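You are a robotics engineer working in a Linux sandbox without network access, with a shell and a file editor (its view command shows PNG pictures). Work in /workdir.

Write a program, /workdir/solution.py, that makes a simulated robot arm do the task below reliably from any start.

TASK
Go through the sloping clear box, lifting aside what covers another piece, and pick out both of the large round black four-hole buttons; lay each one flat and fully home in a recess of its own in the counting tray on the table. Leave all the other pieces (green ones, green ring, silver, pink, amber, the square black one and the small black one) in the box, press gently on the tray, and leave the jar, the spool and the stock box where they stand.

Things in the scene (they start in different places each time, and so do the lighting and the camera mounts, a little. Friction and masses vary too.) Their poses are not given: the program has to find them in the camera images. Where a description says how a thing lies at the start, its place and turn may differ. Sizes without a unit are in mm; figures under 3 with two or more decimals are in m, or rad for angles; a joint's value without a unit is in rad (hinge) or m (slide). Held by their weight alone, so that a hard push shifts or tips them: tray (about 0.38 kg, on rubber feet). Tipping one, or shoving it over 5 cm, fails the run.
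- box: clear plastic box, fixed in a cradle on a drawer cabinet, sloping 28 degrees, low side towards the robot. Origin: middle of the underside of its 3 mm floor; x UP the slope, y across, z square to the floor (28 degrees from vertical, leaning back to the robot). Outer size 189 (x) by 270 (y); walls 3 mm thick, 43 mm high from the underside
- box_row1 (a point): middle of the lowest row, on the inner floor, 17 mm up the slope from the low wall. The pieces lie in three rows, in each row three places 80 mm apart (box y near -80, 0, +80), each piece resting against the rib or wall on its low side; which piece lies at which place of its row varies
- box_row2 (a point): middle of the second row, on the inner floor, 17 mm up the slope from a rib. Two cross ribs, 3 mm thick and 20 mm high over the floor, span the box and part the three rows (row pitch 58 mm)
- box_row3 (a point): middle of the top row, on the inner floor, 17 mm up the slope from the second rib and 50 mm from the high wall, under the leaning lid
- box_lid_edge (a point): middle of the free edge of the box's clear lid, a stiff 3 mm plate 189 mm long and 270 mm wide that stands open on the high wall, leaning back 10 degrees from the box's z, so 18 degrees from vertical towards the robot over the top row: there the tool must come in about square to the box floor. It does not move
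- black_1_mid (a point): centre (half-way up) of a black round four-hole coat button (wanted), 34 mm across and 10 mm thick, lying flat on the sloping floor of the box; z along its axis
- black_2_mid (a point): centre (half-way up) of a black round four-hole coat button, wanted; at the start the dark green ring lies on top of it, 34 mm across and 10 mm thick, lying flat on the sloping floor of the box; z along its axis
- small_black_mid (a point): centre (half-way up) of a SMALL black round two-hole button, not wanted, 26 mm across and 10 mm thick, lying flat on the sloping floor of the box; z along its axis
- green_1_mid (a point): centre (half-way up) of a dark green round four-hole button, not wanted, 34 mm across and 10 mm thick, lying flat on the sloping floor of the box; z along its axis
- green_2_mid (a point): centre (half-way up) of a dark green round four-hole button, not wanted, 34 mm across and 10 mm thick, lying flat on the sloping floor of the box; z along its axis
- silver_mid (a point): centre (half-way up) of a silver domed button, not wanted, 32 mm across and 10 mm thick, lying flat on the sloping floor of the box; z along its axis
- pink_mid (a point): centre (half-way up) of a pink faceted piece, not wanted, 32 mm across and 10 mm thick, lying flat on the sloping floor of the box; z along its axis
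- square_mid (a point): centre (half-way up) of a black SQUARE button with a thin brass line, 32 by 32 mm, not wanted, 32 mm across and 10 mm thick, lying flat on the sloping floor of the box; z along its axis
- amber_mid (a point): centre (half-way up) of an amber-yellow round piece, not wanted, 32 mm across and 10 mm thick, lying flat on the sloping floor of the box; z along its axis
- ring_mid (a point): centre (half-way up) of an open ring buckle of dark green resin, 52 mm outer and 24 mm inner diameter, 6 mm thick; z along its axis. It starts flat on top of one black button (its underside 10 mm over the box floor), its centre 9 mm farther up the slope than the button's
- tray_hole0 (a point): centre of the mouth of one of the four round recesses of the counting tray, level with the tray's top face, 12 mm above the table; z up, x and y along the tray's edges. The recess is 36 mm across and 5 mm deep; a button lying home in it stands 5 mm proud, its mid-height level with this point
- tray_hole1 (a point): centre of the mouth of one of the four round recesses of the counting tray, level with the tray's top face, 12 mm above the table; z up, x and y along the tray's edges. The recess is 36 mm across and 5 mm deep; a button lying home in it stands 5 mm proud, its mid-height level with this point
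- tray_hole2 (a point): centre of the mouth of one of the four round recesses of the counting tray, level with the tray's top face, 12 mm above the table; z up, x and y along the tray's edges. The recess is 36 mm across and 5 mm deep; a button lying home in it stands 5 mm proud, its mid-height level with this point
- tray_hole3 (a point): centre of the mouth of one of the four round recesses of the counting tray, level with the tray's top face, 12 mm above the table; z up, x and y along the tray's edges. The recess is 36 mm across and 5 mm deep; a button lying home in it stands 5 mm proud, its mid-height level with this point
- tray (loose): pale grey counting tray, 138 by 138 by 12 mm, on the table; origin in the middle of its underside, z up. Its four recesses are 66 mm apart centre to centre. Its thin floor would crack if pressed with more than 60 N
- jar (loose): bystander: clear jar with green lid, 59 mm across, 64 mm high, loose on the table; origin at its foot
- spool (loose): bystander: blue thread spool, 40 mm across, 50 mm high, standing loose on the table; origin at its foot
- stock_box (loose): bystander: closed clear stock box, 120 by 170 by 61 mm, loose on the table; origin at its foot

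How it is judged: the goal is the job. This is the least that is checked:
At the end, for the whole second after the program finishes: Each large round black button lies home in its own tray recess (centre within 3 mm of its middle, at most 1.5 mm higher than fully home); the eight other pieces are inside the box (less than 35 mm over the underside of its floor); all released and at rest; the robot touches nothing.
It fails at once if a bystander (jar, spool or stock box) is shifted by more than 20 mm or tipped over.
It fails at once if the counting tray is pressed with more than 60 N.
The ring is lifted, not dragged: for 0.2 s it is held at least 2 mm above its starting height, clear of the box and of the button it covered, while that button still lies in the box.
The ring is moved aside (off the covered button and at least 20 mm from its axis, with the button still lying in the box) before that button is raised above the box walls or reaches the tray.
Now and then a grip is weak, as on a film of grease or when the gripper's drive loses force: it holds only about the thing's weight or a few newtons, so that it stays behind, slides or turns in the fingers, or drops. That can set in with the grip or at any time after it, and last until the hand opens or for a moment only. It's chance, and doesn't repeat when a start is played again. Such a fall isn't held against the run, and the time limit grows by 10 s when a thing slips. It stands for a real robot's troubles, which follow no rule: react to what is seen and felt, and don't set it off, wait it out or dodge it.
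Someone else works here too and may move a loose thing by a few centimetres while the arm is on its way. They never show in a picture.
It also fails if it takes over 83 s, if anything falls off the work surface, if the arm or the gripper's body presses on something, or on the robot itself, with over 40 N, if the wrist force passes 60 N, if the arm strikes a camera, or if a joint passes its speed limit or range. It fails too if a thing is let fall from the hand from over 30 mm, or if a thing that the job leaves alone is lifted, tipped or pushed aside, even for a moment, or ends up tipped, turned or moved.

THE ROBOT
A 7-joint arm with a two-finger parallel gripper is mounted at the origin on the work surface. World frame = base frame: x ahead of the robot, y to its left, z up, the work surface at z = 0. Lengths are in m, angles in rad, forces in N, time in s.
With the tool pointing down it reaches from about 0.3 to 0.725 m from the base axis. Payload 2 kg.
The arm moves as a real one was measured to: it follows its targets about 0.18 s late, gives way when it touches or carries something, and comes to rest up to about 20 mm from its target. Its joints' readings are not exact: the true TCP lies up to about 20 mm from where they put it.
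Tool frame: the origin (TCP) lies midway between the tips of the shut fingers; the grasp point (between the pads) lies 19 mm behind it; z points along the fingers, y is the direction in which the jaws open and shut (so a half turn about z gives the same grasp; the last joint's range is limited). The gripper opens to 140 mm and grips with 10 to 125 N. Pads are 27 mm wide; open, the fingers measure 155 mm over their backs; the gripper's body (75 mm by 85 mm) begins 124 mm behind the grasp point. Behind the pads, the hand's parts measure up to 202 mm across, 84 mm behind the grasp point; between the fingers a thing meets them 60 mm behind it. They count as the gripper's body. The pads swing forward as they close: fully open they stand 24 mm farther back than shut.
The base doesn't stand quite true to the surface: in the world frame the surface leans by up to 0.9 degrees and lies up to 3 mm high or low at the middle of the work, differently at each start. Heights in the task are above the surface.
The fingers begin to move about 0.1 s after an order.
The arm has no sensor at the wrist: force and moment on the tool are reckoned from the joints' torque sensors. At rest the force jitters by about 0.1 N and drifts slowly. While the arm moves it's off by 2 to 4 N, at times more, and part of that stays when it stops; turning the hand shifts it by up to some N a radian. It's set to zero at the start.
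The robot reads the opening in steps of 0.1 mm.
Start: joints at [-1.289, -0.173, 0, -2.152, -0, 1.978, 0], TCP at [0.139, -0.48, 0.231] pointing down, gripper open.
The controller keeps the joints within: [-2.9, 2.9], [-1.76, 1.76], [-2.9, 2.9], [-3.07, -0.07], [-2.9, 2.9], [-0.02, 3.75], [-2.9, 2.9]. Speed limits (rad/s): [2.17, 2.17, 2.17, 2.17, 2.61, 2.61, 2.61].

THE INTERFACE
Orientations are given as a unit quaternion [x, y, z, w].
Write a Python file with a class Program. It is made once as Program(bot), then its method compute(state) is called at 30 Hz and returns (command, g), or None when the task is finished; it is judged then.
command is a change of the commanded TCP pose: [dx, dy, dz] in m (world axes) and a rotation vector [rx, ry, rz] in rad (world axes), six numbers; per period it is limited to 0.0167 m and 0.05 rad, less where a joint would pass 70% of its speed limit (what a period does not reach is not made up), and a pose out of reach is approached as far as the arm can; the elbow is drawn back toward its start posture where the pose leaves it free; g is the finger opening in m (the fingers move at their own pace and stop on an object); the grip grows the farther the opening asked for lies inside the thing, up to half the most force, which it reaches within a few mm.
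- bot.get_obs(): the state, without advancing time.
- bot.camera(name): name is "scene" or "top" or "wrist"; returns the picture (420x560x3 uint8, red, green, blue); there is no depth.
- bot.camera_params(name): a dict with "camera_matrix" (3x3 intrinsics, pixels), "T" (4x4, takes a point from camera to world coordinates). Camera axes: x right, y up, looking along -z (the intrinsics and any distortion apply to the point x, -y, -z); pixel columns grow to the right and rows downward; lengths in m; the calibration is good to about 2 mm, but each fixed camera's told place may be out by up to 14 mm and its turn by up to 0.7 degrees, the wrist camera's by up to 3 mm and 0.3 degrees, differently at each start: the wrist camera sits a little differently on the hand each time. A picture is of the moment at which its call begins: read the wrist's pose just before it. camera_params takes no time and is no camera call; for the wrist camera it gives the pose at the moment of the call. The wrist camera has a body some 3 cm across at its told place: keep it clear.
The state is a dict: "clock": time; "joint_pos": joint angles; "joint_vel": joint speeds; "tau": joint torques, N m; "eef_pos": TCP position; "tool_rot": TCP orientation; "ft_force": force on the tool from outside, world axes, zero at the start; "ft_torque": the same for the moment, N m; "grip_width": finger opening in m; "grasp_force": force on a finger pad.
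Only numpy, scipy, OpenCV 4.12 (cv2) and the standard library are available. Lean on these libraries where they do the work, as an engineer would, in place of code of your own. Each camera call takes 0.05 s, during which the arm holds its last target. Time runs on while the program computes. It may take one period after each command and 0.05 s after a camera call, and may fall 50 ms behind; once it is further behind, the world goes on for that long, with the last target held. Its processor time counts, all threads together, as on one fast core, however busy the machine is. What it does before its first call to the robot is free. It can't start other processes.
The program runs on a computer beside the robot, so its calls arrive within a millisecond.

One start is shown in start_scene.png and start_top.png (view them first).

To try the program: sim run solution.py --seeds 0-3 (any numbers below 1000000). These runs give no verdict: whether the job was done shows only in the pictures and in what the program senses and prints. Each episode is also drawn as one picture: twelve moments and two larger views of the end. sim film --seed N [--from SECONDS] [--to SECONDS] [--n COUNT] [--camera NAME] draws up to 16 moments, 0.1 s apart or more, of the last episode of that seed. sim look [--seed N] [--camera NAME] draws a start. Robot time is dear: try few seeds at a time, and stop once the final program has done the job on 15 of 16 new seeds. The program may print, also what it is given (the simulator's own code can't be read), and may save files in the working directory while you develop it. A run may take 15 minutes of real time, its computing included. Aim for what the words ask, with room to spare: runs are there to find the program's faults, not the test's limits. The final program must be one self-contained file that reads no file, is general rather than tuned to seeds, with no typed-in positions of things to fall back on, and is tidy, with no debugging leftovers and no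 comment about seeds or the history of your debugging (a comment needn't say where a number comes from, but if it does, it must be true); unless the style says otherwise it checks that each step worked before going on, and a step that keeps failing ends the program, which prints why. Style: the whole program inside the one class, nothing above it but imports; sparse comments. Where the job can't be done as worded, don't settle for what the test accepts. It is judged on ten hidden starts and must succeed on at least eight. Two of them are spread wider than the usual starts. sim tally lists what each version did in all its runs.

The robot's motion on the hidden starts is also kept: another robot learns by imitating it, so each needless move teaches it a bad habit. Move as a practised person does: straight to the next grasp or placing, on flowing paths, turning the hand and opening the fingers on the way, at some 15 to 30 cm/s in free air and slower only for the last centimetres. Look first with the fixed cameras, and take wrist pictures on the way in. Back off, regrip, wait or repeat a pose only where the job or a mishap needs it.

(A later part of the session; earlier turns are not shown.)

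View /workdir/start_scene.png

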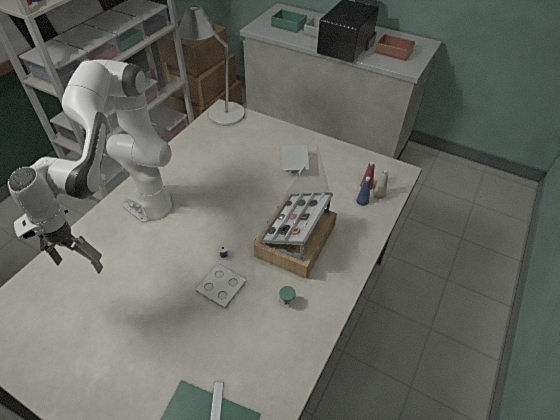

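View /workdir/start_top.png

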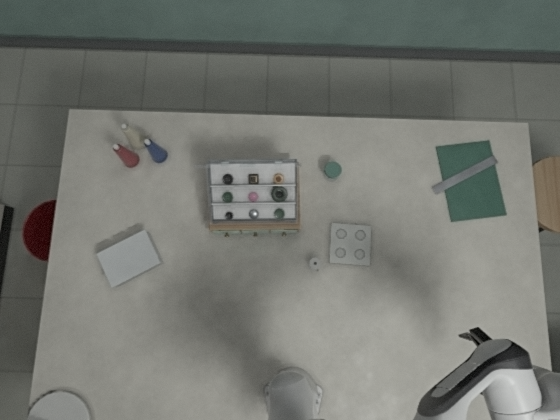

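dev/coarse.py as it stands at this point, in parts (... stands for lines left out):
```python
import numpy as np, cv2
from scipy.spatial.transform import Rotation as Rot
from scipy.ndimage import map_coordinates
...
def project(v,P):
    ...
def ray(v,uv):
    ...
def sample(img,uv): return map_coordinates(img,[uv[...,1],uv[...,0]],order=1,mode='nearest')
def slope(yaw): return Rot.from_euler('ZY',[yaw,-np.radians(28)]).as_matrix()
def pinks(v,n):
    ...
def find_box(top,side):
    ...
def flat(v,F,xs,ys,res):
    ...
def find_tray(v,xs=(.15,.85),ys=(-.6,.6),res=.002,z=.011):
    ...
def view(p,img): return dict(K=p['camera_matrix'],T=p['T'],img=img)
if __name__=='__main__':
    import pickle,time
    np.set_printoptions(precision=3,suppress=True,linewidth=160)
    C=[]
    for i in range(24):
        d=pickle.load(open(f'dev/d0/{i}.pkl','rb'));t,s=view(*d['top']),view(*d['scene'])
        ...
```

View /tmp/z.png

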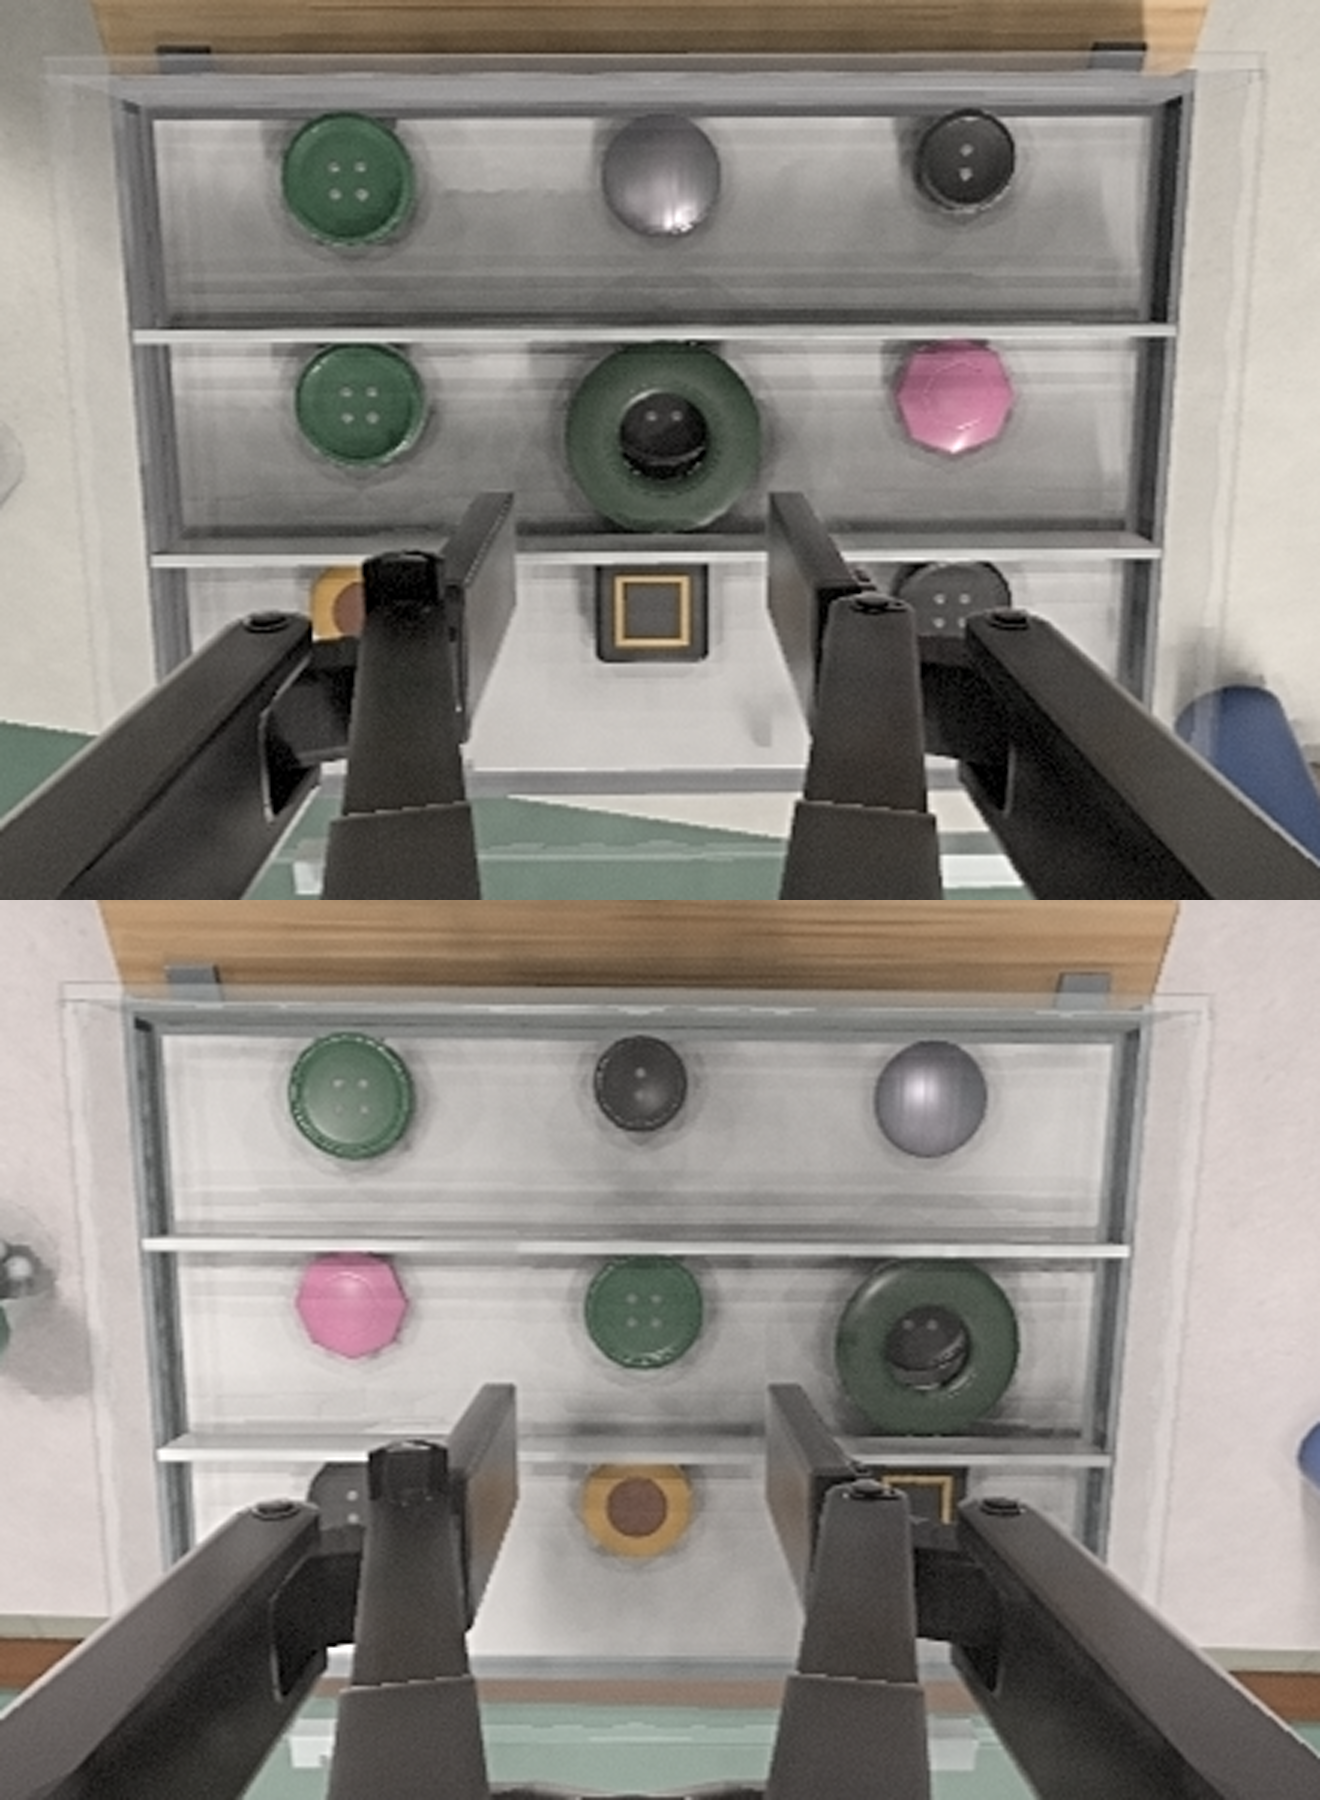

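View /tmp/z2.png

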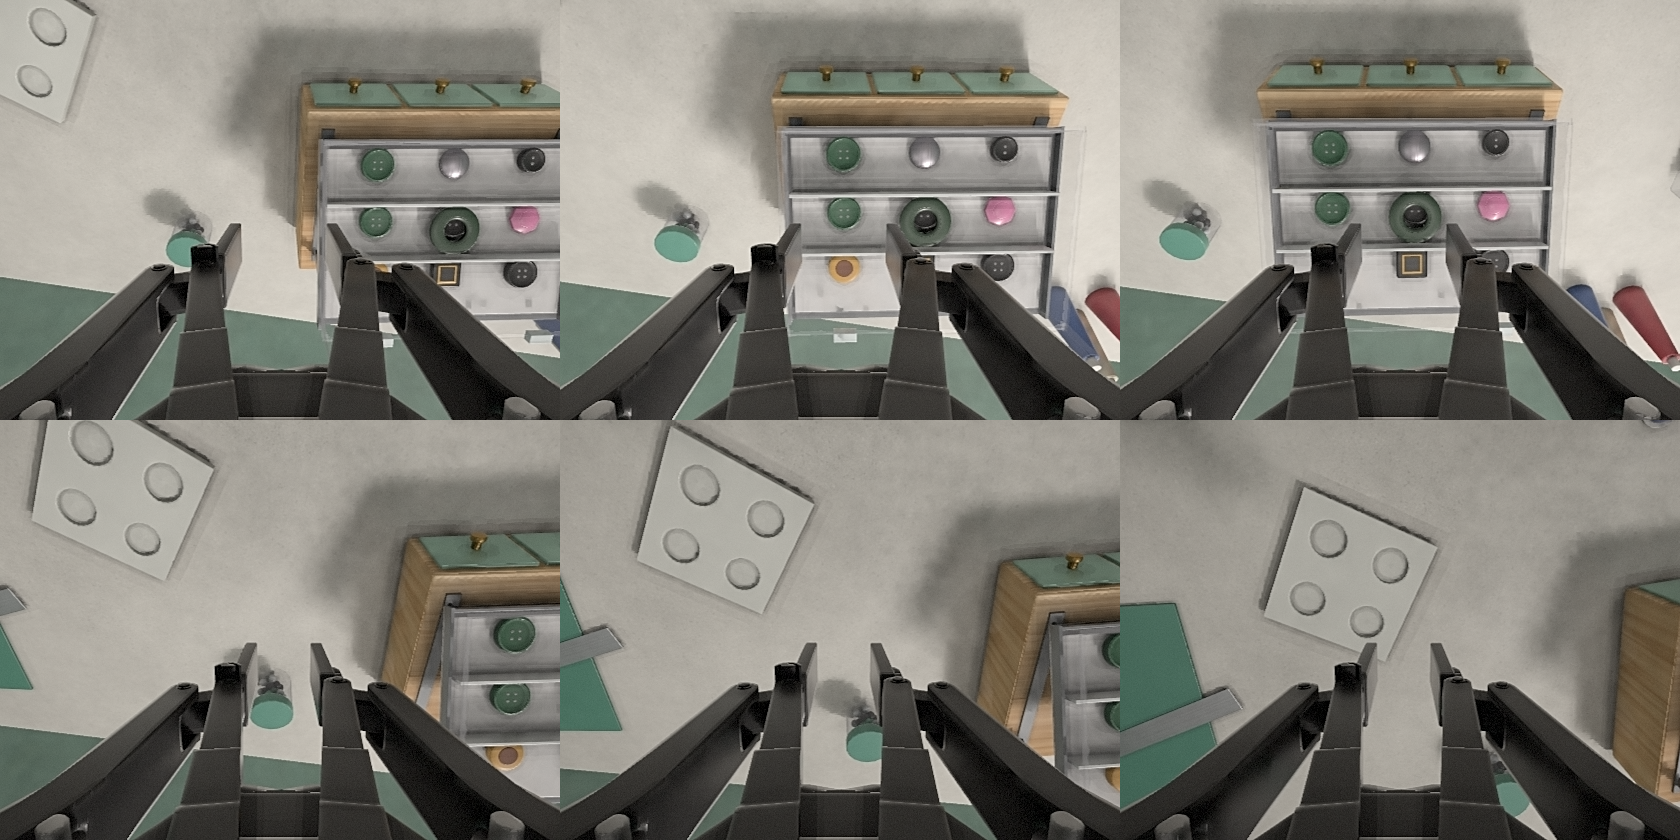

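```bash
cd /workdir; cat > solution.py <<'E'
import cv2
import numpy as np
from scipy.interpolate import BSpline
from scipy.spatial.transform import Rotation


class Program:
    """Free button to the tray, ring to the place it left, uncovered button to the tray."""

    # Box frame
    SLOPE = np.radians(28)
    FLOOR, RIB_TOP = 0.003, 0.023
    ROWS, COLUMNS, RIBS = (-0.0745, -0.0165, 0.0415), (-0.08, 0.0, 0.08), (-0.035, 0.023)
    HALF_X, HALF_Y = 0.0915, 0.132
    # Tray frame, with its origin in the top face
    HOLES = 0.033 * np.array([[1, 1, 0], [-1, 1, 0], [-1, -1, 0], [1, -1, 0]])
    HOLE_R, HOLE_DEPTH, TRAY_TOP = 0.018, 0.005, 0.012
    # bite: how far the fingertips reach below the top face
    BUTTON = dict(name="button", r=0.017, thick=0.010, bite=0.0055)
    RING = dict(name="ring", r=0.026, thick=0.006, bite=0.007)
    # Arm: links as (a, d, alpha); each joint's inertia, damping and friction over its stiffness
    LINKS = ((0, 0.333, 0), (0, 0, -90), (0, 0.316, 90), (0.0825, 0, 90),
             (-0.0825, 0.384, -90), (0, 0, 90), (0.088, 0, 90))
    INERTIA = np.array([0.006, 0.023, 0.014, 0.019, 0.007, 0.013, 0.009])
    DAMPING = np.array([0.15, 0.21, 0.135, 0.24, 0.145, 0.155, 0.155])
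    FRICTION = np.array([0.004, 0.019, 0.004, 0.017, 0.016, 0.025, 0.024])
    DOWN = np.diag([1.0, -1.0, -1.0])
    TRIES = 4

    class Failed(Exception):
        """The job cannot go on."""

    class Missed(Exception):
        """A step did not work and may be tried again."""

    def __init__(self, bot):
        cv2.setNumThreads(1)
        self.bot = bot
        self.job = self.run()
        self.time = None
        self.grip = 0.14
        self.held = None
        self.filled = []
        self.mount = np.zeros(3)
        self.box_seen = self.tray_seen = self.last_look = -np.inf
        self.twist = np.zeros(6)
        self.trim, self.lean = np.zeros(7), np.zeros(7)
        self.force_zero = np.zeros(3)

    def compute(self, state):
        self.sense(state)
        if self.time is None:
            self.time = self.now
            self.aim = self.ref = self.sent = self.pose
        try:
            next(self.job)
        except StopIteration:
            return None
        except self.Failed as why:
            print("Stopped:", why)
            return None
        return self.servo(), self.grip

    # ---- the job

    def run(self):
        self.survey()
        button, ring, covered = self.wanted
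        yield from self.fetch(button, self.seat)
        yield from self.fetch(ring, self.set_aside)
        yield from self.fetch(covered, self.seat, last=True)
        print("Both buttons lie in the tray.")

    def fetch(self, piece, put, **options):
        for attempt in range(self.TRIES):
            try:
                if attempt:
                    done = yield from self.recover(piece)
                    if done:
                        return
                yield from self.pick(piece)
                yield from put(piece, **options)
                return
            except self.Missed as why:
                print(f"{self.now:.1f} s, {piece['name']}: {why}")
        raise self.Failed(f"the {piece['name']} could not be moved in {self.TRIES} tries")

    def pick(self, piece):
        size = 2 * piece["r"]
        boxed = piece["boxed"]
        piece["seen"] = -np.inf

        def grasp(height):
            x, y, top = piece["at"]
            if boxed:
                row = min(self.ROWS, key=lambda r: abs(r + 0.0105 - x))
                x = np.clip(np.clip(x, row + 0.003, row + 0.018), x - 0.008, x + 0.008)
            z = top - piece["bite"] - self.setback(size) + height
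            return self.base(piece) @ self.frame([x, y, z], self.rot([0, 0, piece["turn"]]) @ self.DOWN)

        def look(view):
            if not boxed or self.track_box(view):
                self.track_piece(view, piece)

        yield from self.travel(grasp, 0.028, boxed, look, opening=size + 0.017)
        touched = yield from self.lower(grasp, 0.028, 0.002, look, lambda: piece["seen"])
        if touched and self.height(grasp) > piece["bite"] - 0.002:
            raise self.Missed("the fingers met something on the way down")
        self.grip = size - 0.006
        start = self.now
        while self.state["grasp_force"] < 15 and self.now - start < 0.7:
            yield
        if abs(self.state["grip_width"] - size) > 0.003 or self.state["grasp_force"] < 1:
            raise self.Missed("it is not between the fingers")
        x, _, z = self.apply(np.linalg.inv(self.pose) @ self.base(piece), piece["at"])
        piece["in_hand"] = np.array([x, 0, z])
        self.held = piece

    def set_aside(self, ring):
        def spot(height):
            x = self.RIBS[1] + 0.0035 + ring["r"] - ring["in_hand"][0]
            y = np.clip(self.wanted[0]["origin"][1], self.COLUMNS[0], self.COLUMNS[2])
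            under = max(ring["in_hand"][2] + ring["thick"], -self.setback(2 * ring["r"]))
            return self.box @ self.frame([x, y, self.FLOOR + under + 0.0005 + height], self.DOWN)

        def look(view):
            self.track_box(view)
            self.track_held(view)

        yield from self.travel(spot, 0.032, True, look)
        yield from self.lower(spot, 0.032, 0.002, look, lambda: self.box_seen)
        ring["at"] = self.apply(np.linalg.inv(self.box) @ self.pose, ring["in_hand"])
        yield from self.release(2 * ring["r"] + 0.009)

    def seat(self, button, last=False):
        choice = [self.choose_hole()]
        turn = self.rot([0, 0, self.yaw(self.box)]) @ self.DOWN

        def mouth(height):
            hand = self.rot(np.cross([0, 0, 1], self.tray[:3, 2]) * 0.5) @ turn
            under = button["in_hand"] + [0, 0, button["thick"]]
            centre = self.apply(self.tray, self.HOLES[choice[0]] + [0, 0, height])
            return self.frame(centre - hand @ under, hand)

        def look(view):
            self.track_tray(view)
            self.track_held(view)

        yield from self.travel(mouth, 0.010, False, look)
        room = min(self.HOLE_DEPTH, button["in_hand"][2] + button["thick"] + self.setback(2 * button["r"]))
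        yield from self.lower(mouth, 0.010, 0.0005, look, lambda: self.tray_seen, end=-room - 0.004, speed=0.018)
        if self.height(mouth) > -room / 2:
            yield from self.ease_in(mouth, -room / 2)
        button.update(boxed=False, turn=self.yaw(self.box), at=self.apply(self.pose, button["in_hand"]))
        yield from self.release(2 * button["r"] + 0.014)
        self.filled.append(choice[0])
        self.confirm(button)
        if last:
            yield from self.withdraw(0.07)

    def ease_in(self, mouth, depth):
        """Circle under light pressure until the button drops off the rim."""
        start = self.now
        while self.height(mouth) > depth and self.now - start < 3:
            t = self.now - start
            circle = min(0.001 + 0.0006 * t, 0.0022) * np.array([np.cos(5 * t), np.sin(5 * t), 0])
            self.aim = mouth(self.height(mouth) - 0.0005 * (3 - self.pressure())) @ self.frame(circle)
            yield from self.step()
        if self.height(mouth) <= depth:
            yield from self.lower(mouth, self.height(mouth), 1, None, lambda: self.now, end=-0.008, speed=0.012)

    def release(self, opening):
        self.held, self.grip = None, opening
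        start = self.now
        while self.state["grip_width"] < opening - 0.002:
            if self.now - start > 1.5:
                raise self.Failed("the fingers do not open")
            yield

    def confirm(self, button):
        view = self.picture("wrist")
        self.track_tray(view)
        if self.recess_of(view, self.filled[-1], 0.006) is None:
            self.filled.pop()
            raise self.Missed("it does not lie in the recess")

    def recess_of(self, view, hole, span):
        home = self.HOLES[hole] + [0, 0, self.BUTTON["thick"] - self.HOLE_DEPTH]
        at = self.find_disc(view, self.tray, self.BUTTON, home, span)
        return hole if at is not None and np.linalg.norm(at - home) < 0.0018 else None

    def recover(self, piece):
        raise self.Failed("no recovery")
        yield

    def choose_hole(self):
        """A free recess clear of the box and the jar, with the others left in the wrist camera's view."""
        holes = self.apply(self.tray, self.HOLES)
        local = self.apply(np.linalg.inv(self.footing()), holes)
        to_box = np.linalg.norm(np.maximum(np.abs(local[:, :2]) - [0.11, 0.135], 0), axis=1)
        cost = 4 * np.maximum(0.125 - to_box, 0) - local[:, 0]
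        if self.jar is not None:
            cost += 4 * np.maximum(0.12 - np.linalg.norm((holes - self.jar)[:, :2], axis=1), 0)
        cost[self.filled] = np.inf
        return int(cost.argmin())

    # ---- motion

    def route(self, goal, hover, boxed):
        """Control poses from the present aim to just over the goal, clear of the walls and the lid."""
        start = self.origin
        here = self.apply(np.linalg.inv(self.box), start[:3, 3])
        inside = abs(here[0]) < 0.12 and abs(here[1]) < 0.15
        raised = lambda pose, by: pose @ self.frame([0, 0, -by])
        if np.linalg.norm(self.apply(np.linalg.inv(goal(0)), start[:3, 3])[:2]) < 0.012 and self.near:
            return [goal(hover + 0.004), goal(hover)]
        if inside and boxed:
            rise = max(0.065 - here[2], 0.002)
            return [raised(start, 0.45 * rise), raised(start, rise), goal(hover + 0.03), goal(hover)]
        rise = max(0.09 - here[2] if inside else 0.11 - start[2, 3], 0)
        leave = [raised(start, 0.35 * rise), raised(start, rise)] if rise > 0.005 else []
        above = goal(0.1)
        if inside == boxed:
            return leave + [above, goal(hover + 0.025), goal(hover)]
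        ends = (raised(start, rise), above)
        return leave + [self.gate(*(ends if inside else ends[::-1])), above, goal(hover + 0.025), goal(hover)]

    def gate(self, inner, outer):
        """Where a move crosses the box's rim: high, in front of the lid, and still mostly tilted."""
        footing = self.footing()
        a, b = (self.apply(np.linalg.inv(footing), pose[:3, 3]) for pose in (inner, outer))
        line = np.linspace(a, b, 60)
        out = (np.abs(line[:, 1]) > 0.21) | (line[:, 0] < -0.2)
        x, y, z = line[out.argmax() if out.any() else -1]
        x = min(x, -0.04)
        z = max(z, 0.1 + max(x, -0.1) * np.tan(self.SLOPE))
        turned = self.moved(inner, 0.3 * self.gap(outer, inner))
        return self.frame(self.apply(footing, [x, y, z]), turned[:3, :3])

    def travel(self, goal, hover, boxed, look, opening=None):
        self.origin = self.aim
        self.near = np.linalg.norm(self.apply(np.linalg.inv(goal(0)), self.aim[:3, 3])[:2]) < 0.012
        yield from self.follow(lambda: self.route(goal, hover, boxed), look, opening)

    def withdraw(self, by):
        self.origin = start = self.aim
        yield from self.follow(lambda: [start @ self.frame([0, 0, -by * k]) for k in (0.5, 1)])
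        while np.linalg.norm(self.twist[:3]) > 0.01:
            yield

    def follow(self, route, look=None, opening=None):
        """Move the aim along a spline that is redrawn as the pictures correct its poses."""
        grid = np.linspace(0, 1, 80)
        u, speed, left = 0.0, 0.0, np.inf
        while u < 1:
            if look and left < 0.26:
                self.glance(look)
            points = np.array([self.gap(pose, self.origin) for pose in [self.origin] + route()])
            spline = BSpline(np.r_[0, 0, np.linspace(0, 1, len(points) - 1), 1, 1], points, 2)
            steps = np.diff(spline(grid), axis=0)
            steps = np.maximum(np.linalg.norm(steps[:, :3], axis=1), 0.3 * np.linalg.norm(steps[:, 3:], axis=1))
            length = np.r_[0, np.cumsum(steps + 1e-9)]
            done = np.interp(u, grid, length)
            left = length[-1] - done
            speed = min(0.26, speed + 0.6 * self.dt, 0.035 + 2.4 * left)
            u = np.interp(done + speed * self.dt, length, grid)
            self.aim = self.moved(self.origin, spline(u))
            if opening and (done > 0.04 or left < 0.04):
                self.grip = opening
            self.force_zero += 0.1 * (self.state["ft_force"] - self.force_zero)
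            yield from self.step()

    def lower(self, goal, level, tolerance, look, seen, end=0.0, speed=0.04):
        """Sink onto the goal once it is seen and lined up. Tells whether the hand touched something."""
        start, going = self.now, False
        while True:
            above = self.height(goal)
            if look and (not going or above > 0.012):
                self.glance(look)
            aside = np.linalg.norm(self.apply(np.linalg.inv(goal(0)), self.pose[:3, 3])[:2])
            if not going:
                self.force_zero += 0.2 * (self.state["ft_force"] - self.force_zero)
                going = self.now - seen() < 0.7 and aside < tolerance * (1 + self.now - start)
                if self.now - start > 2.5:
                    raise self.Missed("its place cannot be seen")
            if going:
                level = max(end, level - speed * self.dt)
            self.aim = goal(level)
            if going and self.pressure() > 4:
                self.halt()
                return True
            if level == end and (above < end + 0.001 or self.now - start > 5):
                return False
            yield from self.step()

    def step(self):
        if np.linalg.norm(self.state["ft_force"]) > 25:
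            raise self.Failed("the hand ran into something")
        if self.held and self.state["grip_width"] < 2 * self.held["r"] - 0.0045:
            self.held = None
            raise self.Missed("it slipped from the fingers")
        yield

    def halt(self):
        self.aim = self.ref = self.pose
        self.twist = np.zeros(6)

    def height(self, goal):
        return -self.apply(np.linalg.inv(goal(0)), self.pose[:3, 3])[2]

    def pressure(self):
        return (self.force_zero - self.state["ft_force"]) @ self.pose[:3, 2]

    def sense(self, state):
        self.state, self.now = state, state["clock"]
        self.pose = self.frame(state["eef_pos"], Rotation.from_quat(state["tool_rot"]).as_matrix())

    @property
    def dt(self):
        return float(np.clip(self.now - self.time, 1 / 30, 0.12))

    def servo(self):
        """Make the arm follow a smoothed copy of the aim, against its lag and its joints' friction."""
        mass, drag, delay, dt = 0.012, 0.2, 0.07, self.dt
        self.time = self.now
        for _ in range(3):
            self.twist = (self.twist * mass + self.gap(self.aim, self.ref) * dt / 3) / (mass + drag * dt / 3)
            self.ref = self.moved(self.ref, self.twist * dt / 3)
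        jacobian = self.jacobian()
        inverse = np.linalg.pinv(jacobian, rcond=0.01)
        v = inverse @ self.twist
        a = inverse @ (self.gap(self.aim, self.ref) - drag * self.twist) / mass
        error = inverse @ self.gap(self.ref, self.pose) - delay * v + delay ** 2 / 2 * a
        moving = inverse @ jacobian @ self.state["joint_vel"]
        wanted = v + 0.05 * a + self.state["joint_vel"] - moving + 6 * (error - np.clip(error, -5e-4, 5e-4))
        self.lean = np.clip(self.lean + np.clip(600 * wanted, -12, 12) * dt, -1, 1)
        self.trim = np.clip(self.trim + 6 * np.clip(error, -0.01, 0.01) * dt, -0.05, 0.05)
        extra = ((self.DAMPING - drag) * v + (self.INERTIA - mass) * a + self.FRICTION * self.lean
                 + self.trim + 1.4 * error + 0.09 * (v - delay * a - moving))
        command = self.gap(self.moved(self.aim, jacobian @ extra), self.sent)
        command /= max(1, np.linalg.norm(command[:3]) / 0.0165, np.linalg.norm(command[3:]) / 0.049,
                       np.abs(inverse @ command).max() / 0.047)
        self.sent = self.moved(self.sent, command)
        return command

    def jacobian(self):
        link, axes, arms = np.eye(4), [], []
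        for (a, d, alpha), q in zip(self.LINKS, self.state["joint_pos"]):
            link = link @ self.frame([a, 0, 0], self.rot([np.radians(alpha), 0, 0]))
            link = link @ self.frame([0, 0, d], self.rot([0, 0, q]))
            axes.append(link[:3, 2])
            arms.append(self.pose[:3, 3] - link[:3, 3])
        return np.hstack([np.cross(axes, arms), axes]).T

    # ---- the first look

    def survey(self):
        top, side = self.picture("top"), self.picture("scene")
        self.calibrate(self.picture("wrist"))
        level = self.frame([0, 0, self.TRAY_TOP])
        trays = [self.find_tray(view, level, [0.5, 0], [0.4, 0.65]) for view in (top, side)]
        if trays[0] is None:
            raise self.Failed("the tray is not in sight")
        self.tray = trays[0]
        # Both cameras see the tray at a known height, which shows how far they disagree.
        if trays[1] is not None and np.linalg.norm(self.gap(*trays)[:3]) < 0.08:
            side["T"] = self.frame(self.gap(*trays)[:3]) @ side["T"]
        self.find_box(top, side)
        self.sort_pieces(top)
        lid = dict(name="lid", r=0.0295, thick=0.01)
        self.jar = self.find_disc(top, np.eye(4), lid, self.tray[:3, 3] + [0, 0, 0.052], 0.2, 0.002)
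        self.first_views = dict(top=top, scene=side)

    def calibrate(self, view):
        """Find how the wrist camera sits on the hand from where it sees the fingertips."""
        width = self.state["grip_width"]
        z = -self.setback(width)
        points, normals = [], []
        for s in (-1, 1):
            points += [[x, s * width / 2, z] for x in np.linspace(-0.006, 0.006, 10)]
            normals += [[0, -s, 0]] * 10
            points += [[-0.0135, s * (width / 2 + y), z] for y in np.linspace(0.002, 0.005, 5)]
            normals += [[-1, 0, 0]] * 5
        view = dict(view, free=np.ones_like(view["free"]))
        model = lambda eye: (np.array(points), np.array(normals, float))
        hand, good, _ = self.fit(view, view["hand"], model, (0.007, 0.005, 0.002), [0.005] * 3 + [1e-6] * 3)
        if good.mean() < 0.7:
            raise self.Failed("the wrist camera does not show the fingertips")
        self.mount = -self.apply(np.linalg.inv(view["hand"]), hand[:3, 3])

    def pink_spots(self, view, count):
        a, b = cv2.split(cv2.GaussianBlur(self.lab(view["image"])[..., 1:], (0, 0), 2))
        pink = a - 0.5 * np.abs(b)
        pink -= np.maximum(cv2.blur(pink, (25, 25)), 0)
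        y, x = np.nonzero((pink == cv2.dilate(pink, np.ones((15, 15)))) & (pink > 1))
        return np.c_[x, y][np.argsort(-pink[y, x])[:count]]

    def places(self, z=0.011):
        return np.array([[x, y, z] for x in self.ROWS for y in self.COLUMNS])

    def find_box(self, top, side):
        """Triangulate the pink piece, then turn the grid of places about it until all nine are taken."""
        views, darkness = (top, side), []
        for view in views:
            shade = view["image"].min(axis=2).astype(np.float32)
            around = cv2.morphologyEx(shade, cv2.MORPH_CLOSE, np.ones((19, 19)))
            darkness.append(cv2.GaussianBlur(1 - shade / (around + 1), (0, 0), 2))
        grid = np.vstack([self.places(), [[x, y, 0.005] for x in self.ROWS for y in (-0.04, 0.04)]])
        weights = np.r_[np.full(9, 1 / 9), np.full(6, -1 / 6)]
        eyes = [view["T"][:3, 3] for view in views]
        best, self.box = 0.4, None
        rays = self.rays(side, self.pink_spots(side, 40))
        for a in self.rays(top, self.pink_spots(top, 3)):
            for b in rays:
                reach = np.linalg.lstsq(np.c_[a, -b], eyes[1] - eyes[0], rcond=None)[0]
                ends = eyes[0] + reach[0] * a, eyes[1] + reach[1] * b
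                if np.linalg.norm(ends[0] - ends[1]) > 0.06 or not 0.02 < ends[0][2] < 0.35:
                    continue
                yaws = np.arctan2(ends[0][1], ends[0][0]) + np.radians(np.arange(-60, 61))
                turns = Rotation.from_euler("ZY", np.c_[yaws, np.full_like(yaws, -self.SLOPE)]).as_matrix()
                for place in self.places():
                    spread = (grid - place) @ turns.transpose(0, 2, 1)
                    score = sum(self.sample(dark, self.project(view, end + spread)) @ weights
                                for view, dark, end in zip(views, darkness, ends))
                    if score.max() > best:
                        best, turn = score.max(), turns[score.argmax()]
                        self.box = self.frame(ends[0] - turn @ place, turn)
        if self.box is None:
            raise self.Failed("the box is not in sight")

    def sort_pieces(self, top):
        """The ring is the widest piece; the free button is the top row's piece with no yellow in it."""
        wide, yellow = [], []
        for place in self.places(0.013):
            patch = self.lab(self.flatten(top, self.box, place + [0.003, 0, 0], [0.02, 0.04], 0.002))
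            wide.append(patch[7:16, np.r_[8:12, 29:33].clip(0, 40), 0].mean() if False else 0)
        raise NotImplementedError

    # ---- wrist pictures

    def glance(self, look):
        if self.now - self.last_look > 0.22:
            self.last_look = self.now
            look(self.picture("wrist"))

    def track_box(self, view):
        box, reaches = self.box, (0.005, 0.002)
        if self.box_seen < 0:
            box, reaches = self.centre_box(view), (0.011, 0.006, 0.003, 0.002)
        along_x, along_y = np.linspace(-0.085, 0.085, 30), np.linspace(-0.125, 0.125, 30)
        lines = [(np.c_[along_x, np.full((30, 2), [s * self.HALF_Y, self.FLOOR])], [0, -s, 0]) for s in (-1, 1)]
        cross = [(s * self.HALF_X, self.FLOOR, s) for s in (-1, 1)]
        cross += [(x + s * 0.0015, self.RIB_TOP, s) for x in self.RIBS for s in (-1, 1)]
        lines += [(np.c_[np.full(30, x), along_y, np.full(30, z)], [-s, 0, 0]) for x, z, s in cross]
        model = lambda eye: (np.vstack([p for p, _ in lines]), np.repeat([n for _, n in lines], 30, axis=0))
        box, good, shown = self.fit(view, box, model, reaches, [0.02] * 3 + [0.01, 0.01, 0.03])
        count = good.reshape(-1, 30).sum(axis=1)
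        needed = min(count[:2]) if self.box_seen < 0 else max(count[:2])
        if needed < 8 or count[2] < 8 or good.sum() < 0.5 * shown.sum():
            return False
        self.box, self.box_seen = box, self.now
        return True

    def centre_box(self, view):
        """Slide the grid of places over the picture to where the pieces are."""
        window = (self.box, [0, 0, 0.011], [0.14, 0.16], 0.002)
        shade = self.flatten(view, *window).min(axis=2).astype(np.float32)
        dark = 1 - shade / (cv2.morphologyEx(shade, cv2.MORPH_CLOSE, np.ones((31, 31))) + 1)
        dark = cv2.GaussianBlur(dark, (0, 0), 3)
        contrast = dark - (np.roll(dark, 18, axis=1) + np.roll(dark, -18, axis=1)) / 2
        free = cv2.erode(self.flatten(view, *window, layer="free"), np.ones((9, 45)))
        contrast = np.minimum(contrast, 0.3) * free
        cells = np.rint((self.places()[:, :2] + [0.14, 0.16]) / 0.002).astype(int)
        score = sum(contrast[i - 20:i + 21, j - 20:j + 21] for i, j in cells)
        shift = (np.array(np.unravel_index(score.argmax(), score.shape)) - 20) * 0.002
        return self.box @ self.frame([*shift, 0])

    def find_tray(self, view, level, centre, half, yaws=range(0, 90, 3)):
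        """Match four dark circles in a square, on the plane `level`."""
        cell, n = 0.002, 14
        grey = self.flatten(view, level, [*centre, 0], half, cell, layer="grey")
        radius = np.hypot(*np.mgrid[-n:n + 1, -n:n + 1]) * cell
        circle = -np.exp(-((radius - 0.017) / 0.003) ** 2).astype(np.float32)
        match = cv2.matchTemplate(cv2.copyMakeBorder(grey, n, n, n, n, cv2.BORDER_REPLICATE), circle,
                                  cv2.TM_CCOEFF_NORMED)
        match = np.maximum(match, 0)
        free = [k for k in range(4) if k not in self.filled]
        best, tray = 1.0 if view["wrist"] else 1.6, None
        for yaw in np.radians(yaws):
            turn = self.rot([0, 0, yaw])
            cells = np.rint(self.HOLES[free] @ turn.T / cell).astype(int)
            score = sum(np.roll(match, -c[:2], axis=(0, 1)) for c in cells)
            if score.max() > best:
                best = score.max()
                at = np.array(np.unravel_index(score.argmax(), score.shape)) * cell - half + centre
                tray = level @ self.frame([*at, 0], turn)
        return tray

    def track_tray(self, view):
        free = [k for k in range(4) if k not in self.filled]
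        rim = np.tile(self.circle(40), (len(free), 1))
        model = lambda eye: (np.repeat(self.HOLES[free], 40, axis=0) + self.HOLE_R * rim, rim)
        prior = [0.02] * 3 + [0.004, 0.004, 0.1]

        def settle(tray, reaches):
            tray, good, shown = self.fit(view, tray, model, reaches, prior)
            if good.sum() < max(0.55 * shown.sum(), 40):
                return False
            self.tray, self.tray_seen = tray, self.now
            return True

        if self.now - self.tray_seen < 1.5 and settle(self.tray, (0.003, 0.0015)):
            return True
        tray = self.find_tray(view, self.tray, [0, 0], [0.14, 0.14], range(-24, 25, 3))
        return tray is not None and settle(tray, (0.006, 0.004, 0.003, 0.0015))

    def track_piece(self, view, piece):
        span = 0.008 if self.now - piece["seen"] < 1 else 0.035
        at = self.find_disc(view, self.base(piece), piece, piece["at"], span)
        if at is not None:
            piece.update(at=at, seen=self.now)
            piece.setdefault("origin", at)

    def track_held(self, view):
        piece = self.held
        hand = view["hand"] @ self.frame(piece["in_hand"], self.DOWN)
        view = dict(view, free=self.hand_mask(view))
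        hand, good, shown = self.fit(view, hand, lambda eye: self.outline(piece, eye), (0.006, 0.003, 0.0015),
                                     [0.01, 0.001] + [1e-6] * 4)
        if good.sum() > max(0.6 * shown.sum(), 12):
            piece["in_hand"] = self.apply(np.linalg.inv(view["hand"]), hand[:3, 3])

    def find_disc(self, view, base, piece, near, span, cell=0.001):
        """The centre of the top face of a dark disc of the piece's size and colour, in the frame `base`."""
        n = int(piece["r"] / cell) + 4
        half = np.full(2, (int(span / cell) + n) * cell)
        window = (base, np.asarray(near) - [0, 0, piece["thick"] / 3], half, cell)
        lab = self.lab(self.flatten(view, *window))
        free = self.flatten(view, *window, layer="free").astype(np.float32)
        light = cv2.GaussianBlur(lab[..., 0], (0, 0), 1)
        slopes = np.gradient(light)
        strength = np.hypot(*slopes) + 2
        offsets = np.mgrid[-n:n + 1, -n:n + 1].astype(np.float32)
        radius = np.hypot(*offsets) + 1e-6
        band = np.exp(-((radius - piece["r"] / cell) / 1.2) ** 2)
        face = ((radius * cell < 0.85 * piece["r"]) & (radius * cell > 0.5 * piece["r"])).astype(np.float32)
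        match = lambda image, kernel: cv2.matchTemplate(image, kernel, cv2.TM_CCORR)
        score = sum(match(s / strength * free, band * o / radius) for s, o in zip(slopes, offsets))
        score /= np.maximum(match(free, band), 0.6 * band.sum())
        a, b = (match(lab[..., k] * free, face) / (match(free, face) + 1) for k in (1, 2))
        score *= (np.hypot(a, b) < 5) if piece["name"] == "button" else (a < -3)
        self.dbg = score.max(), a.flat[score.argmax()], b.flat[score.argmax()]
        if score.max() < 0.45:
            return None
        at = near + np.r_[(np.array(np.unravel_index(score.argmax(), score.shape)) + n) * cell - half, 0]
        if not view["wrist"]:
            return at
        disc, good, shown = self.fit(view, base @ self.frame(at), lambda eye: self.outline(piece, eye),
                                     (0.003, 0.0015), [0.01, 0.01] + [1e-6] * 4)
        if good.sum() < max(0.5 * shown.sum(), 16):
            return None
        return self.apply(np.linalg.inv(base), disc[:3, 3])

    def outline(self, piece, eye):
        """A disc's outline about its top face's centre: the side facing the eye shows its lower edge."""
        rim = self.circle(60)
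        facing = rim @ eye > piece["r"]
        depth = np.where(facing, piece["thick"] - 0.001, 0.001)
        return piece["r"] * rim - np.outer(depth, [0, 0, 1]), rim

    def fit(self, view, pose, model, reaches, prior):
        """Move a pose until the model's edges, each lighter along its normal, lie on the picture's.

        Returns the pose, the points that agree and the points in sight.
        """
        stiffness, total = 1 / np.square(prior), np.zeros(6)
        for reach in reaches:
            eye = self.apply(np.linalg.inv(pose), view["T"][:3, 3])
            points, normals = model(eye)
            offsets = np.linspace(-reach, reach, 25)
            probes = points[:, None] + offsets[:, None] * normals[:, None]
            half = 0.0016 * np.linalg.norm(eye) * normals[:, None]
            ahead, behind = (self.project(view, self.apply(pose, probes + s * half)) for s in (1, -1))
            shown = self.sample(view["free"], ahead[:, 4:21:8]).min(axis=1) > 0
            rise = self.sample(view["grey"], ahead) - self.sample(view["grey"], behind)
            peak = (rise * (1 - 0.3 * (offsets / reach) ** 2)).argmax(axis=1)
            top = rise[np.arange(len(peak)), peak]
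            crest = np.maximum(rise - 0.7 * top[:, None], 0) * (np.abs(offsets - offsets[peak, None]) < 0.0011)
            shift = crest @ offsets / (crest.sum(axis=1) + 1e-9)
            found = shown & (top > 4) & (peak > 0) & (peak < 24)
            planes = np.cross(np.cross([0, 0, 1], normals), points + shift[:, None] * normals - eye)
            planes /= np.linalg.norm(planes, axis=1, keepdims=True)
            miss = shift * np.sum(planes * normals, axis=1)
            rows = np.hstack([planes, np.cross(points, planes)])
            move = np.zeros(6)
            for scale in np.geomspace(reach, max(reach / 6, 0.0004), 5):
                weight = found / (1 + ((miss - rows @ move) / scale) ** 2) ** 2 / 0.0006 ** 2
                move = np.linalg.solve(rows.T * weight @ rows + np.diag(stiffness),
                                       rows.T @ (weight * miss) - stiffness * total)
            total += move
            pose = pose @ self.frame(move[:3], self.rot(move[3:]))
        self.fitdbg = pose, points + shift[:, None] * normals, found, miss - rows @ move
        return pose, found & (np.abs(miss - rows @ move) < 0.0007), shown

    # ---- cameras

    def picture(self, name):
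        self.sense(self.bot.get_obs())
        params = self.bot.camera_params(name)
        image = self.bot.camera(name)
        view = dict(image=image, K=np.array(params["camera_matrix"]), T=np.array(params["T"]),
                    grey=cv2.cvtColor(image, cv2.COLOR_RGB2GRAY).astype(np.float32),
                    wrist=name == "wrist", hand=self.pose, width=self.state["grip_width"])
        if view["wrist"]:
            view["T"][:3, 3] += self.pose[:3, :3] @ self.mount
            view["free"] = self.hand_mask(view, self.held)
        else:
            view["free"] = np.ones(image.shape[:2], np.uint8)
        self.sense(self.bot.get_obs())
        return view

    def hand_mask(self, view, piece=None):
        """The pixels that the hand, and the piece in it, leave free."""
        free = np.ones(view["grey"].shape, np.uint8)
        shape = np.array([[-2, -3], [16, -3], [30, 13], [47, 13], [50, 34], [97, 34], [300, 200], [-2, 300],
                          [-2, 80]])
        for s in (-1, 1):
            corner = [-0.0135, s * view["width"] / 2, -self.setback(view["width"])]
            tip = self.project(view, self.apply(view["hand"], corner))
            cv2.fillPoly(free, [np.rint(tip + shape * [-s, 1]).astype(np.int32)], 0)
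        free[int(tip[1]) + 130:] = 0
        if piece:
            rim = piece["in_hand"] + (piece["r"] + 0.004) * self.circle(24) + [0, 0, piece["thick"] / 2]
            cv2.fillPoly(free, [self.project(view, self.apply(view["hand"], rim)).astype(np.int32)], 0)
        return free

    def flatten(self, view, base, centre, half, cell, layer="image"):
        """The picture as seen square to a plane of `base`: rows run along x, columns along y."""
        corner = np.array(centre, float) - [*half, 0]
        grid = np.array([[0, cell, corner[0]], [cell, 0, corner[1]], [0, 0, corner[2]], [0, 0, 1]])
        warp = view["K"] @ self.DOWN @ (np.linalg.inv(view["T"]) @ base @ grid)[:3]
        size = tuple(int(round(2 * h / cell)) + 1 for h in half[::-1])
        border = cv2.BORDER_CONSTANT if layer == "free" else cv2.BORDER_REPLICATE
        return cv2.warpPerspective(view[layer], warp, size, flags=cv2.INTER_LINEAR | cv2.WARP_INVERSE_MAP,
                                   borderMode=border)

    def project(self, view, points):
        seen = (points - view["T"][:3, 3]) @ view["T"][:3, :3] @ self.DOWN @ view["K"].T
        return seen[..., :2] / np.maximum(seen[..., 2:], 1e-3)

    def rays(self, view, pixels):
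        return np.c_[pixels, np.ones(len(pixels))] @ np.linalg.inv(view["K"]).T @ self.DOWN @ view["T"][:3, :3].T

    @staticmethod
    def sample(image, pixels):
        return cv2.remap(image, pixels.astype(np.float32), None, cv2.INTER_LINEAR)

    @staticmethod
    def lab(image):
        return cv2.cvtColor(image, cv2.COLOR_RGB2LAB).astype(np.float32) - np.float32([0, 128, 128])

    # ---- geometry

    def base(self, piece):
        return self.box if piece["boxed"] else np.eye(4)

    def footing(self):
        """The box's frame without its slope."""
        return self.frame(self.box[:3, 3], self.rot([0, 0, self.yaw(self.box)]))

    @staticmethod
    def setback(width):
        """How far the fingertips stand behind the TCP at an opening."""
        return 0.1 * (np.sqrt(1 - 0.049 ** 2) - np.sqrt(1 - (width / 0.2 - 0.049) ** 2))

    @staticmethod
    def circle(count):
        angles = np.linspace(0, 2 * np.pi, count, endpoint=False)
        return np.c_[np.cos(angles), np.sin(angles), np.zeros(count)]

    @staticmethod
    def yaw(pose):
        return np.arctan2(-pose[0, 1], pose[1, 1])

    @staticmethod
    def rot(vector):
        return cv2.Rodrigues(np.array(vector, float))[0]

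    @staticmethod
    def frame(position, rotation=np.eye(3)):
        pose = np.eye(4)
        pose[:3, :3], pose[:3, 3] = rotation, position
        return pose

    @staticmethod
    def apply(pose, points):
        return np.asarray(points) @ pose[:3, :3].T + pose[:3, 3]

    @staticmethod
    def gap(a, b):
        return np.r_[a[:3, 3] - b[:3, 3], Rotation.from_matrix(a[:3, :3] @ b[:3, :3].T).as_rotvec()]

    def moved(self, pose, change):
        return self.frame(pose[:3, 3] + change[:3], self.rot(change[3:]) @ pose[:3, :3])
E
python3 - <<'E'
s=open('/workdir/solution.py').read()
a=s.index('        wide, yellow = [], []');b=s.index('    # ---- wrist pictures')
s=s[:a]+'''        places, lab = self.places(0.013), self.lab(top["image"])
        colour = lambda points: self.sample(lab, self.project(top, self.apply(self.box, places[:, None] + points)))
        arcs = self.circle(24)[np.r_[3:8, 17:22]]
        flanks = colour(0.022 * arcs + [0.009, 0, 0])[..., 0].mean(axis=1)
        yellow = colour(np.vstack([r * self.circle(12) for r in (0.006, 0.009, 0.012)]))[..., 2].mean(axis=1)
        free, covered = places[6 + yellow[6:].argmin()], places[3 + flanks[3:6].argmin()]
        self.dbg = np.sort(yellow[6:]), np.sort(flanks[3:6])
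        self.wanted = [dict(kind, at=at, boxed=True, turn=0.0) for kind, at in
                       ((self.BUTTON, free), (self.RING, covered + [0.009, 0, 0.006]), (self.BUTTON, covered))]

'''+s[b:]
open('/workdir/solution.py','w').write(s)
E
cat > dev/off.py <<'E'
import sys,pickle,numpy as np,cv2,time
sys.path.insert(0,'/workdir')
from solution import Program
np.set_printoptions(precision=1,suppress=True,linewidth=200)
class Bot:
    def get_obs(s): return s.st
    def camera_params(s,n): return s.d[n][0]
    def camera(s,n): return s.d[n][1]
    def load(s,v): s.st=v['st'];s.d=dict(getattr(s,'d',{}));s.d[v['name']]=(dict(camera_matrix=v['K'],T=v['T']),v['img'])
def draw(p,view,im,k=3):
    pose,P,found,res=p.fitdbg
    for uv,f,r in zip(p.project(view,p.apply(pose,P)),found,res):
        if f: cv2.circle(im,tuple(np.rint((uv+.5)*k-.5).astype(int)),1,(0,255,0) if abs(r)<.0007 else (0,0,255),-1)
def big(view,k=3):
    im=cv2.resize(view['image'][...,::-1],None,fx=k,fy=k,interpolation=cv2.INTER_CUBIC)
    cv2.drawContours(im,cv2.findContours(cv2.resize(view['free'],None,fx=k,fy=k),1,1)[0],-1,(255,0,0));return im
if __name__=='__main__':
    M=[]
    for i in range(24):
        b=Bot();b.d=pickle.load(open(f'dev/d0/{i}.pkl','rb'));b.st=b.d['st'];p=Program(b);t=time.time()
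        so=p.sort_pieces
        def sp(top): so(top);p.d2=p.dbg
        p.sort_pieces=sp
        p.survey();M.append(p.mount)
        print(i,'%.2f'%(time.time()-t),p.mount*1e3,p.box[:3,3]*1e3,[int(round(w['at'][1]/.08)) for w in p.wanted[:2]],*p.d2,None if p.jar is None else p.jar*1e3,np.array(p.dbg)*[10,1,1],p.choose_hole())
    print(np.mean(M,0)*1e3,np.std(M,0)*1e3)
E
python3 dev/off.py
```

```text
0 0.29 [-1.9  1.5  3.8] [617.2 110.7 149.1] [-1, 1] [ 0.6  6.4 13.3] [ 72.8 159.2 161.2] None [ 3.2 -4.3  1.9] 3
1 0.16 [-0.1  0.8  4.2] [577.1  98.8 143.3] [1, 0] [ 0.8  4.5 12. ] [ 52.9 105.9 109.6] None [ 4.2 -3.   2.1] 3
2 0.17 [-2.4  1.6  2.5] [600.6 113.5 149.9] [0, 1] [ 0.2  3.6 11.1] [ 46.2 116.6 118.7] None [-0.  -0.9 -0. ] 3
3 0.18 [0.5 1.  0.9] [617.4 130.  154.7] [-1, 1] [ 0.9  5.4 10.8] [ 86.7 171.4 179.4] [ 678. -144.   64.] [ 7.  -8.4  2. ] 2
4 0.17 [-1.5 -0.9  3.4] [592.8 183.  147.7] [1, 1] [ 0.9  6.  13.6] [ 84.1 161.2 173.5] None [ 2.7 -5.5  1.7] 3
5 0.16 [2.  1.7 2.1] [615.4 151.9 157.2] [1, 0] [ 0.3  4.5 11.9] [ 64.2 129.6 137.8] None [ 0.9 -4.3  1.6] 3
6 0.15 [-0.5  0.2  3.6] [606.7 157.6 144.9] [0, 1] [ 0.4  4.7 10.7] [ 47.8 105.4 107.4] [ 752. -136.   64.] [ 6.6 -8.6  1.3] 3
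7 0.15 [-0.6  1.9  5.2] [601.  112.3 149.7] [-1, -1] [0.7 3.6 9.4] [ 94.7 169.3 170.2] [746. -94.  64.] [ 6.9 -7.9  1.6] 3
8 0.15 [-0.9  0.3  3.4] [595.9 160.1 141.6] [0, 1] [ 0.9  5.  12.4] [ 84.  164.2 166.5] [ 714. -166.   64.] [ 6.9 -9.3  2.3] 3
9 0.15 [-0.   2.2  3.8] [637.7 117.2 149. ] [1, 0] [ 1.2  4.8 13.8] [ 60.8 150.9 151.3] None [ 1.9 -7.3  3.3] 3
10 0.15 [-2.  -1.   1.2] [626.8 106.  159. ] [-1, 1] [ 0.7  5.1 10.6] [ 81.9 140.6 147.3] None [ 3.8 -8.7  2.1] 3
11 0.15 [-2.4  2.3  2. ] [562.5 131.8 141.9] [1, -1] [ 1.   5.9 13.6] [ 91.2 162.3 163.2] None [ 3.1 -8.4  3. ] 3
12 0.16 [0.6 0.6 4.8] [585.4 176.2 145.5] [0, 1] [ 0.3  4.3 13. ] [ 58.2 141.3 145.3] [658. -94.  64.] [ 5.9 -3.1  1.5] 3
13 0.15 [-0.2  2.7  4.4] [638.  170.1 144. ] [0, 1] [0.2 3.4 9.8] [ 62.2 125.7 135.4] None [-0.  -1.   0.4] 3
14 0.15 [-1.3  1.5  3.4] [615.6 132.3 146.4] [1, 0] [ 0.4  4.2 10.4] [ 49.5 104.5 108.7] [ 756. -106.   64.] [ 5.7 -5.9  1. ] 0
15 0.15 [-0.2 -1.8  4.7] [613.5 162.1 145.2] [-1, -1] [ 1.   3.2 10.5] [ 66.4 124.6 127.9] None [ 3.8 -3.1  1.4] 3
16 0.14 [-2.   0.7  4.1] [597.2 114.8 137.6] [0, -1] [ 0.3  5.7 12.3] [ 67.8 147.  151.7] None [ 2.1 -5.3  2. ] 3
17 0.16 [1.4 0.6 5.2] [603.9 113.2 155.2] [-1, -1] [0.1 3.6 9.8] [ 70.  139.9 140.8] None [ 0.  -0.6 -0. ] 0
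18 0.17 [-2.   1.5  4.9] [596.7 152.  152.8] [0, 1] [ 0.5  4.7 11. ] [ 99.  201.6 202.7] None [ 2.8 -3.6  2.5] 3
19 0.18 [-0.7 -0.5  2.7] [603.2 176.3 149.3] [0, -1] [ 0.7  3.5 10.8] [ 61.9 128.8 133.8] None [0. 1. 1.] 3
20 0.19 [-0.4  1.1  4.2] [587.3 119.8 132.2] [0, -1] [ 0.2  4.3 10.1] [ 98.1 152.8 159.2] None [ 3.9 -8.4  2.4] 3
21 0.17 [0.7 1.3 3.8] [634.3 151.4 153.7] [-1, -1] [1.  4.7 8.6] [ 71.6 116.  117.9] [ 722. -174.   64.] [ 5.7 -3.1  2.6] 3
22 0.20 [-1.1  1.5  1.9] [590.6 101.3 142.8] [1, -1] [ 0.1  5.4 11.2] [ 48.8 106.9 111.5] None [ 2.5 -3.   0.4] 3
23 0.19 [-1.1  1.4  5.3] [613.7 127.7 150.9] [-1, 0] [ 0.5  4.3 12.4] [ 61. 106. 115.] None [ 3.1 -3.   1.9] 3
[-0.7  0.9  3.6] [1.2 1.1 1.2]
```

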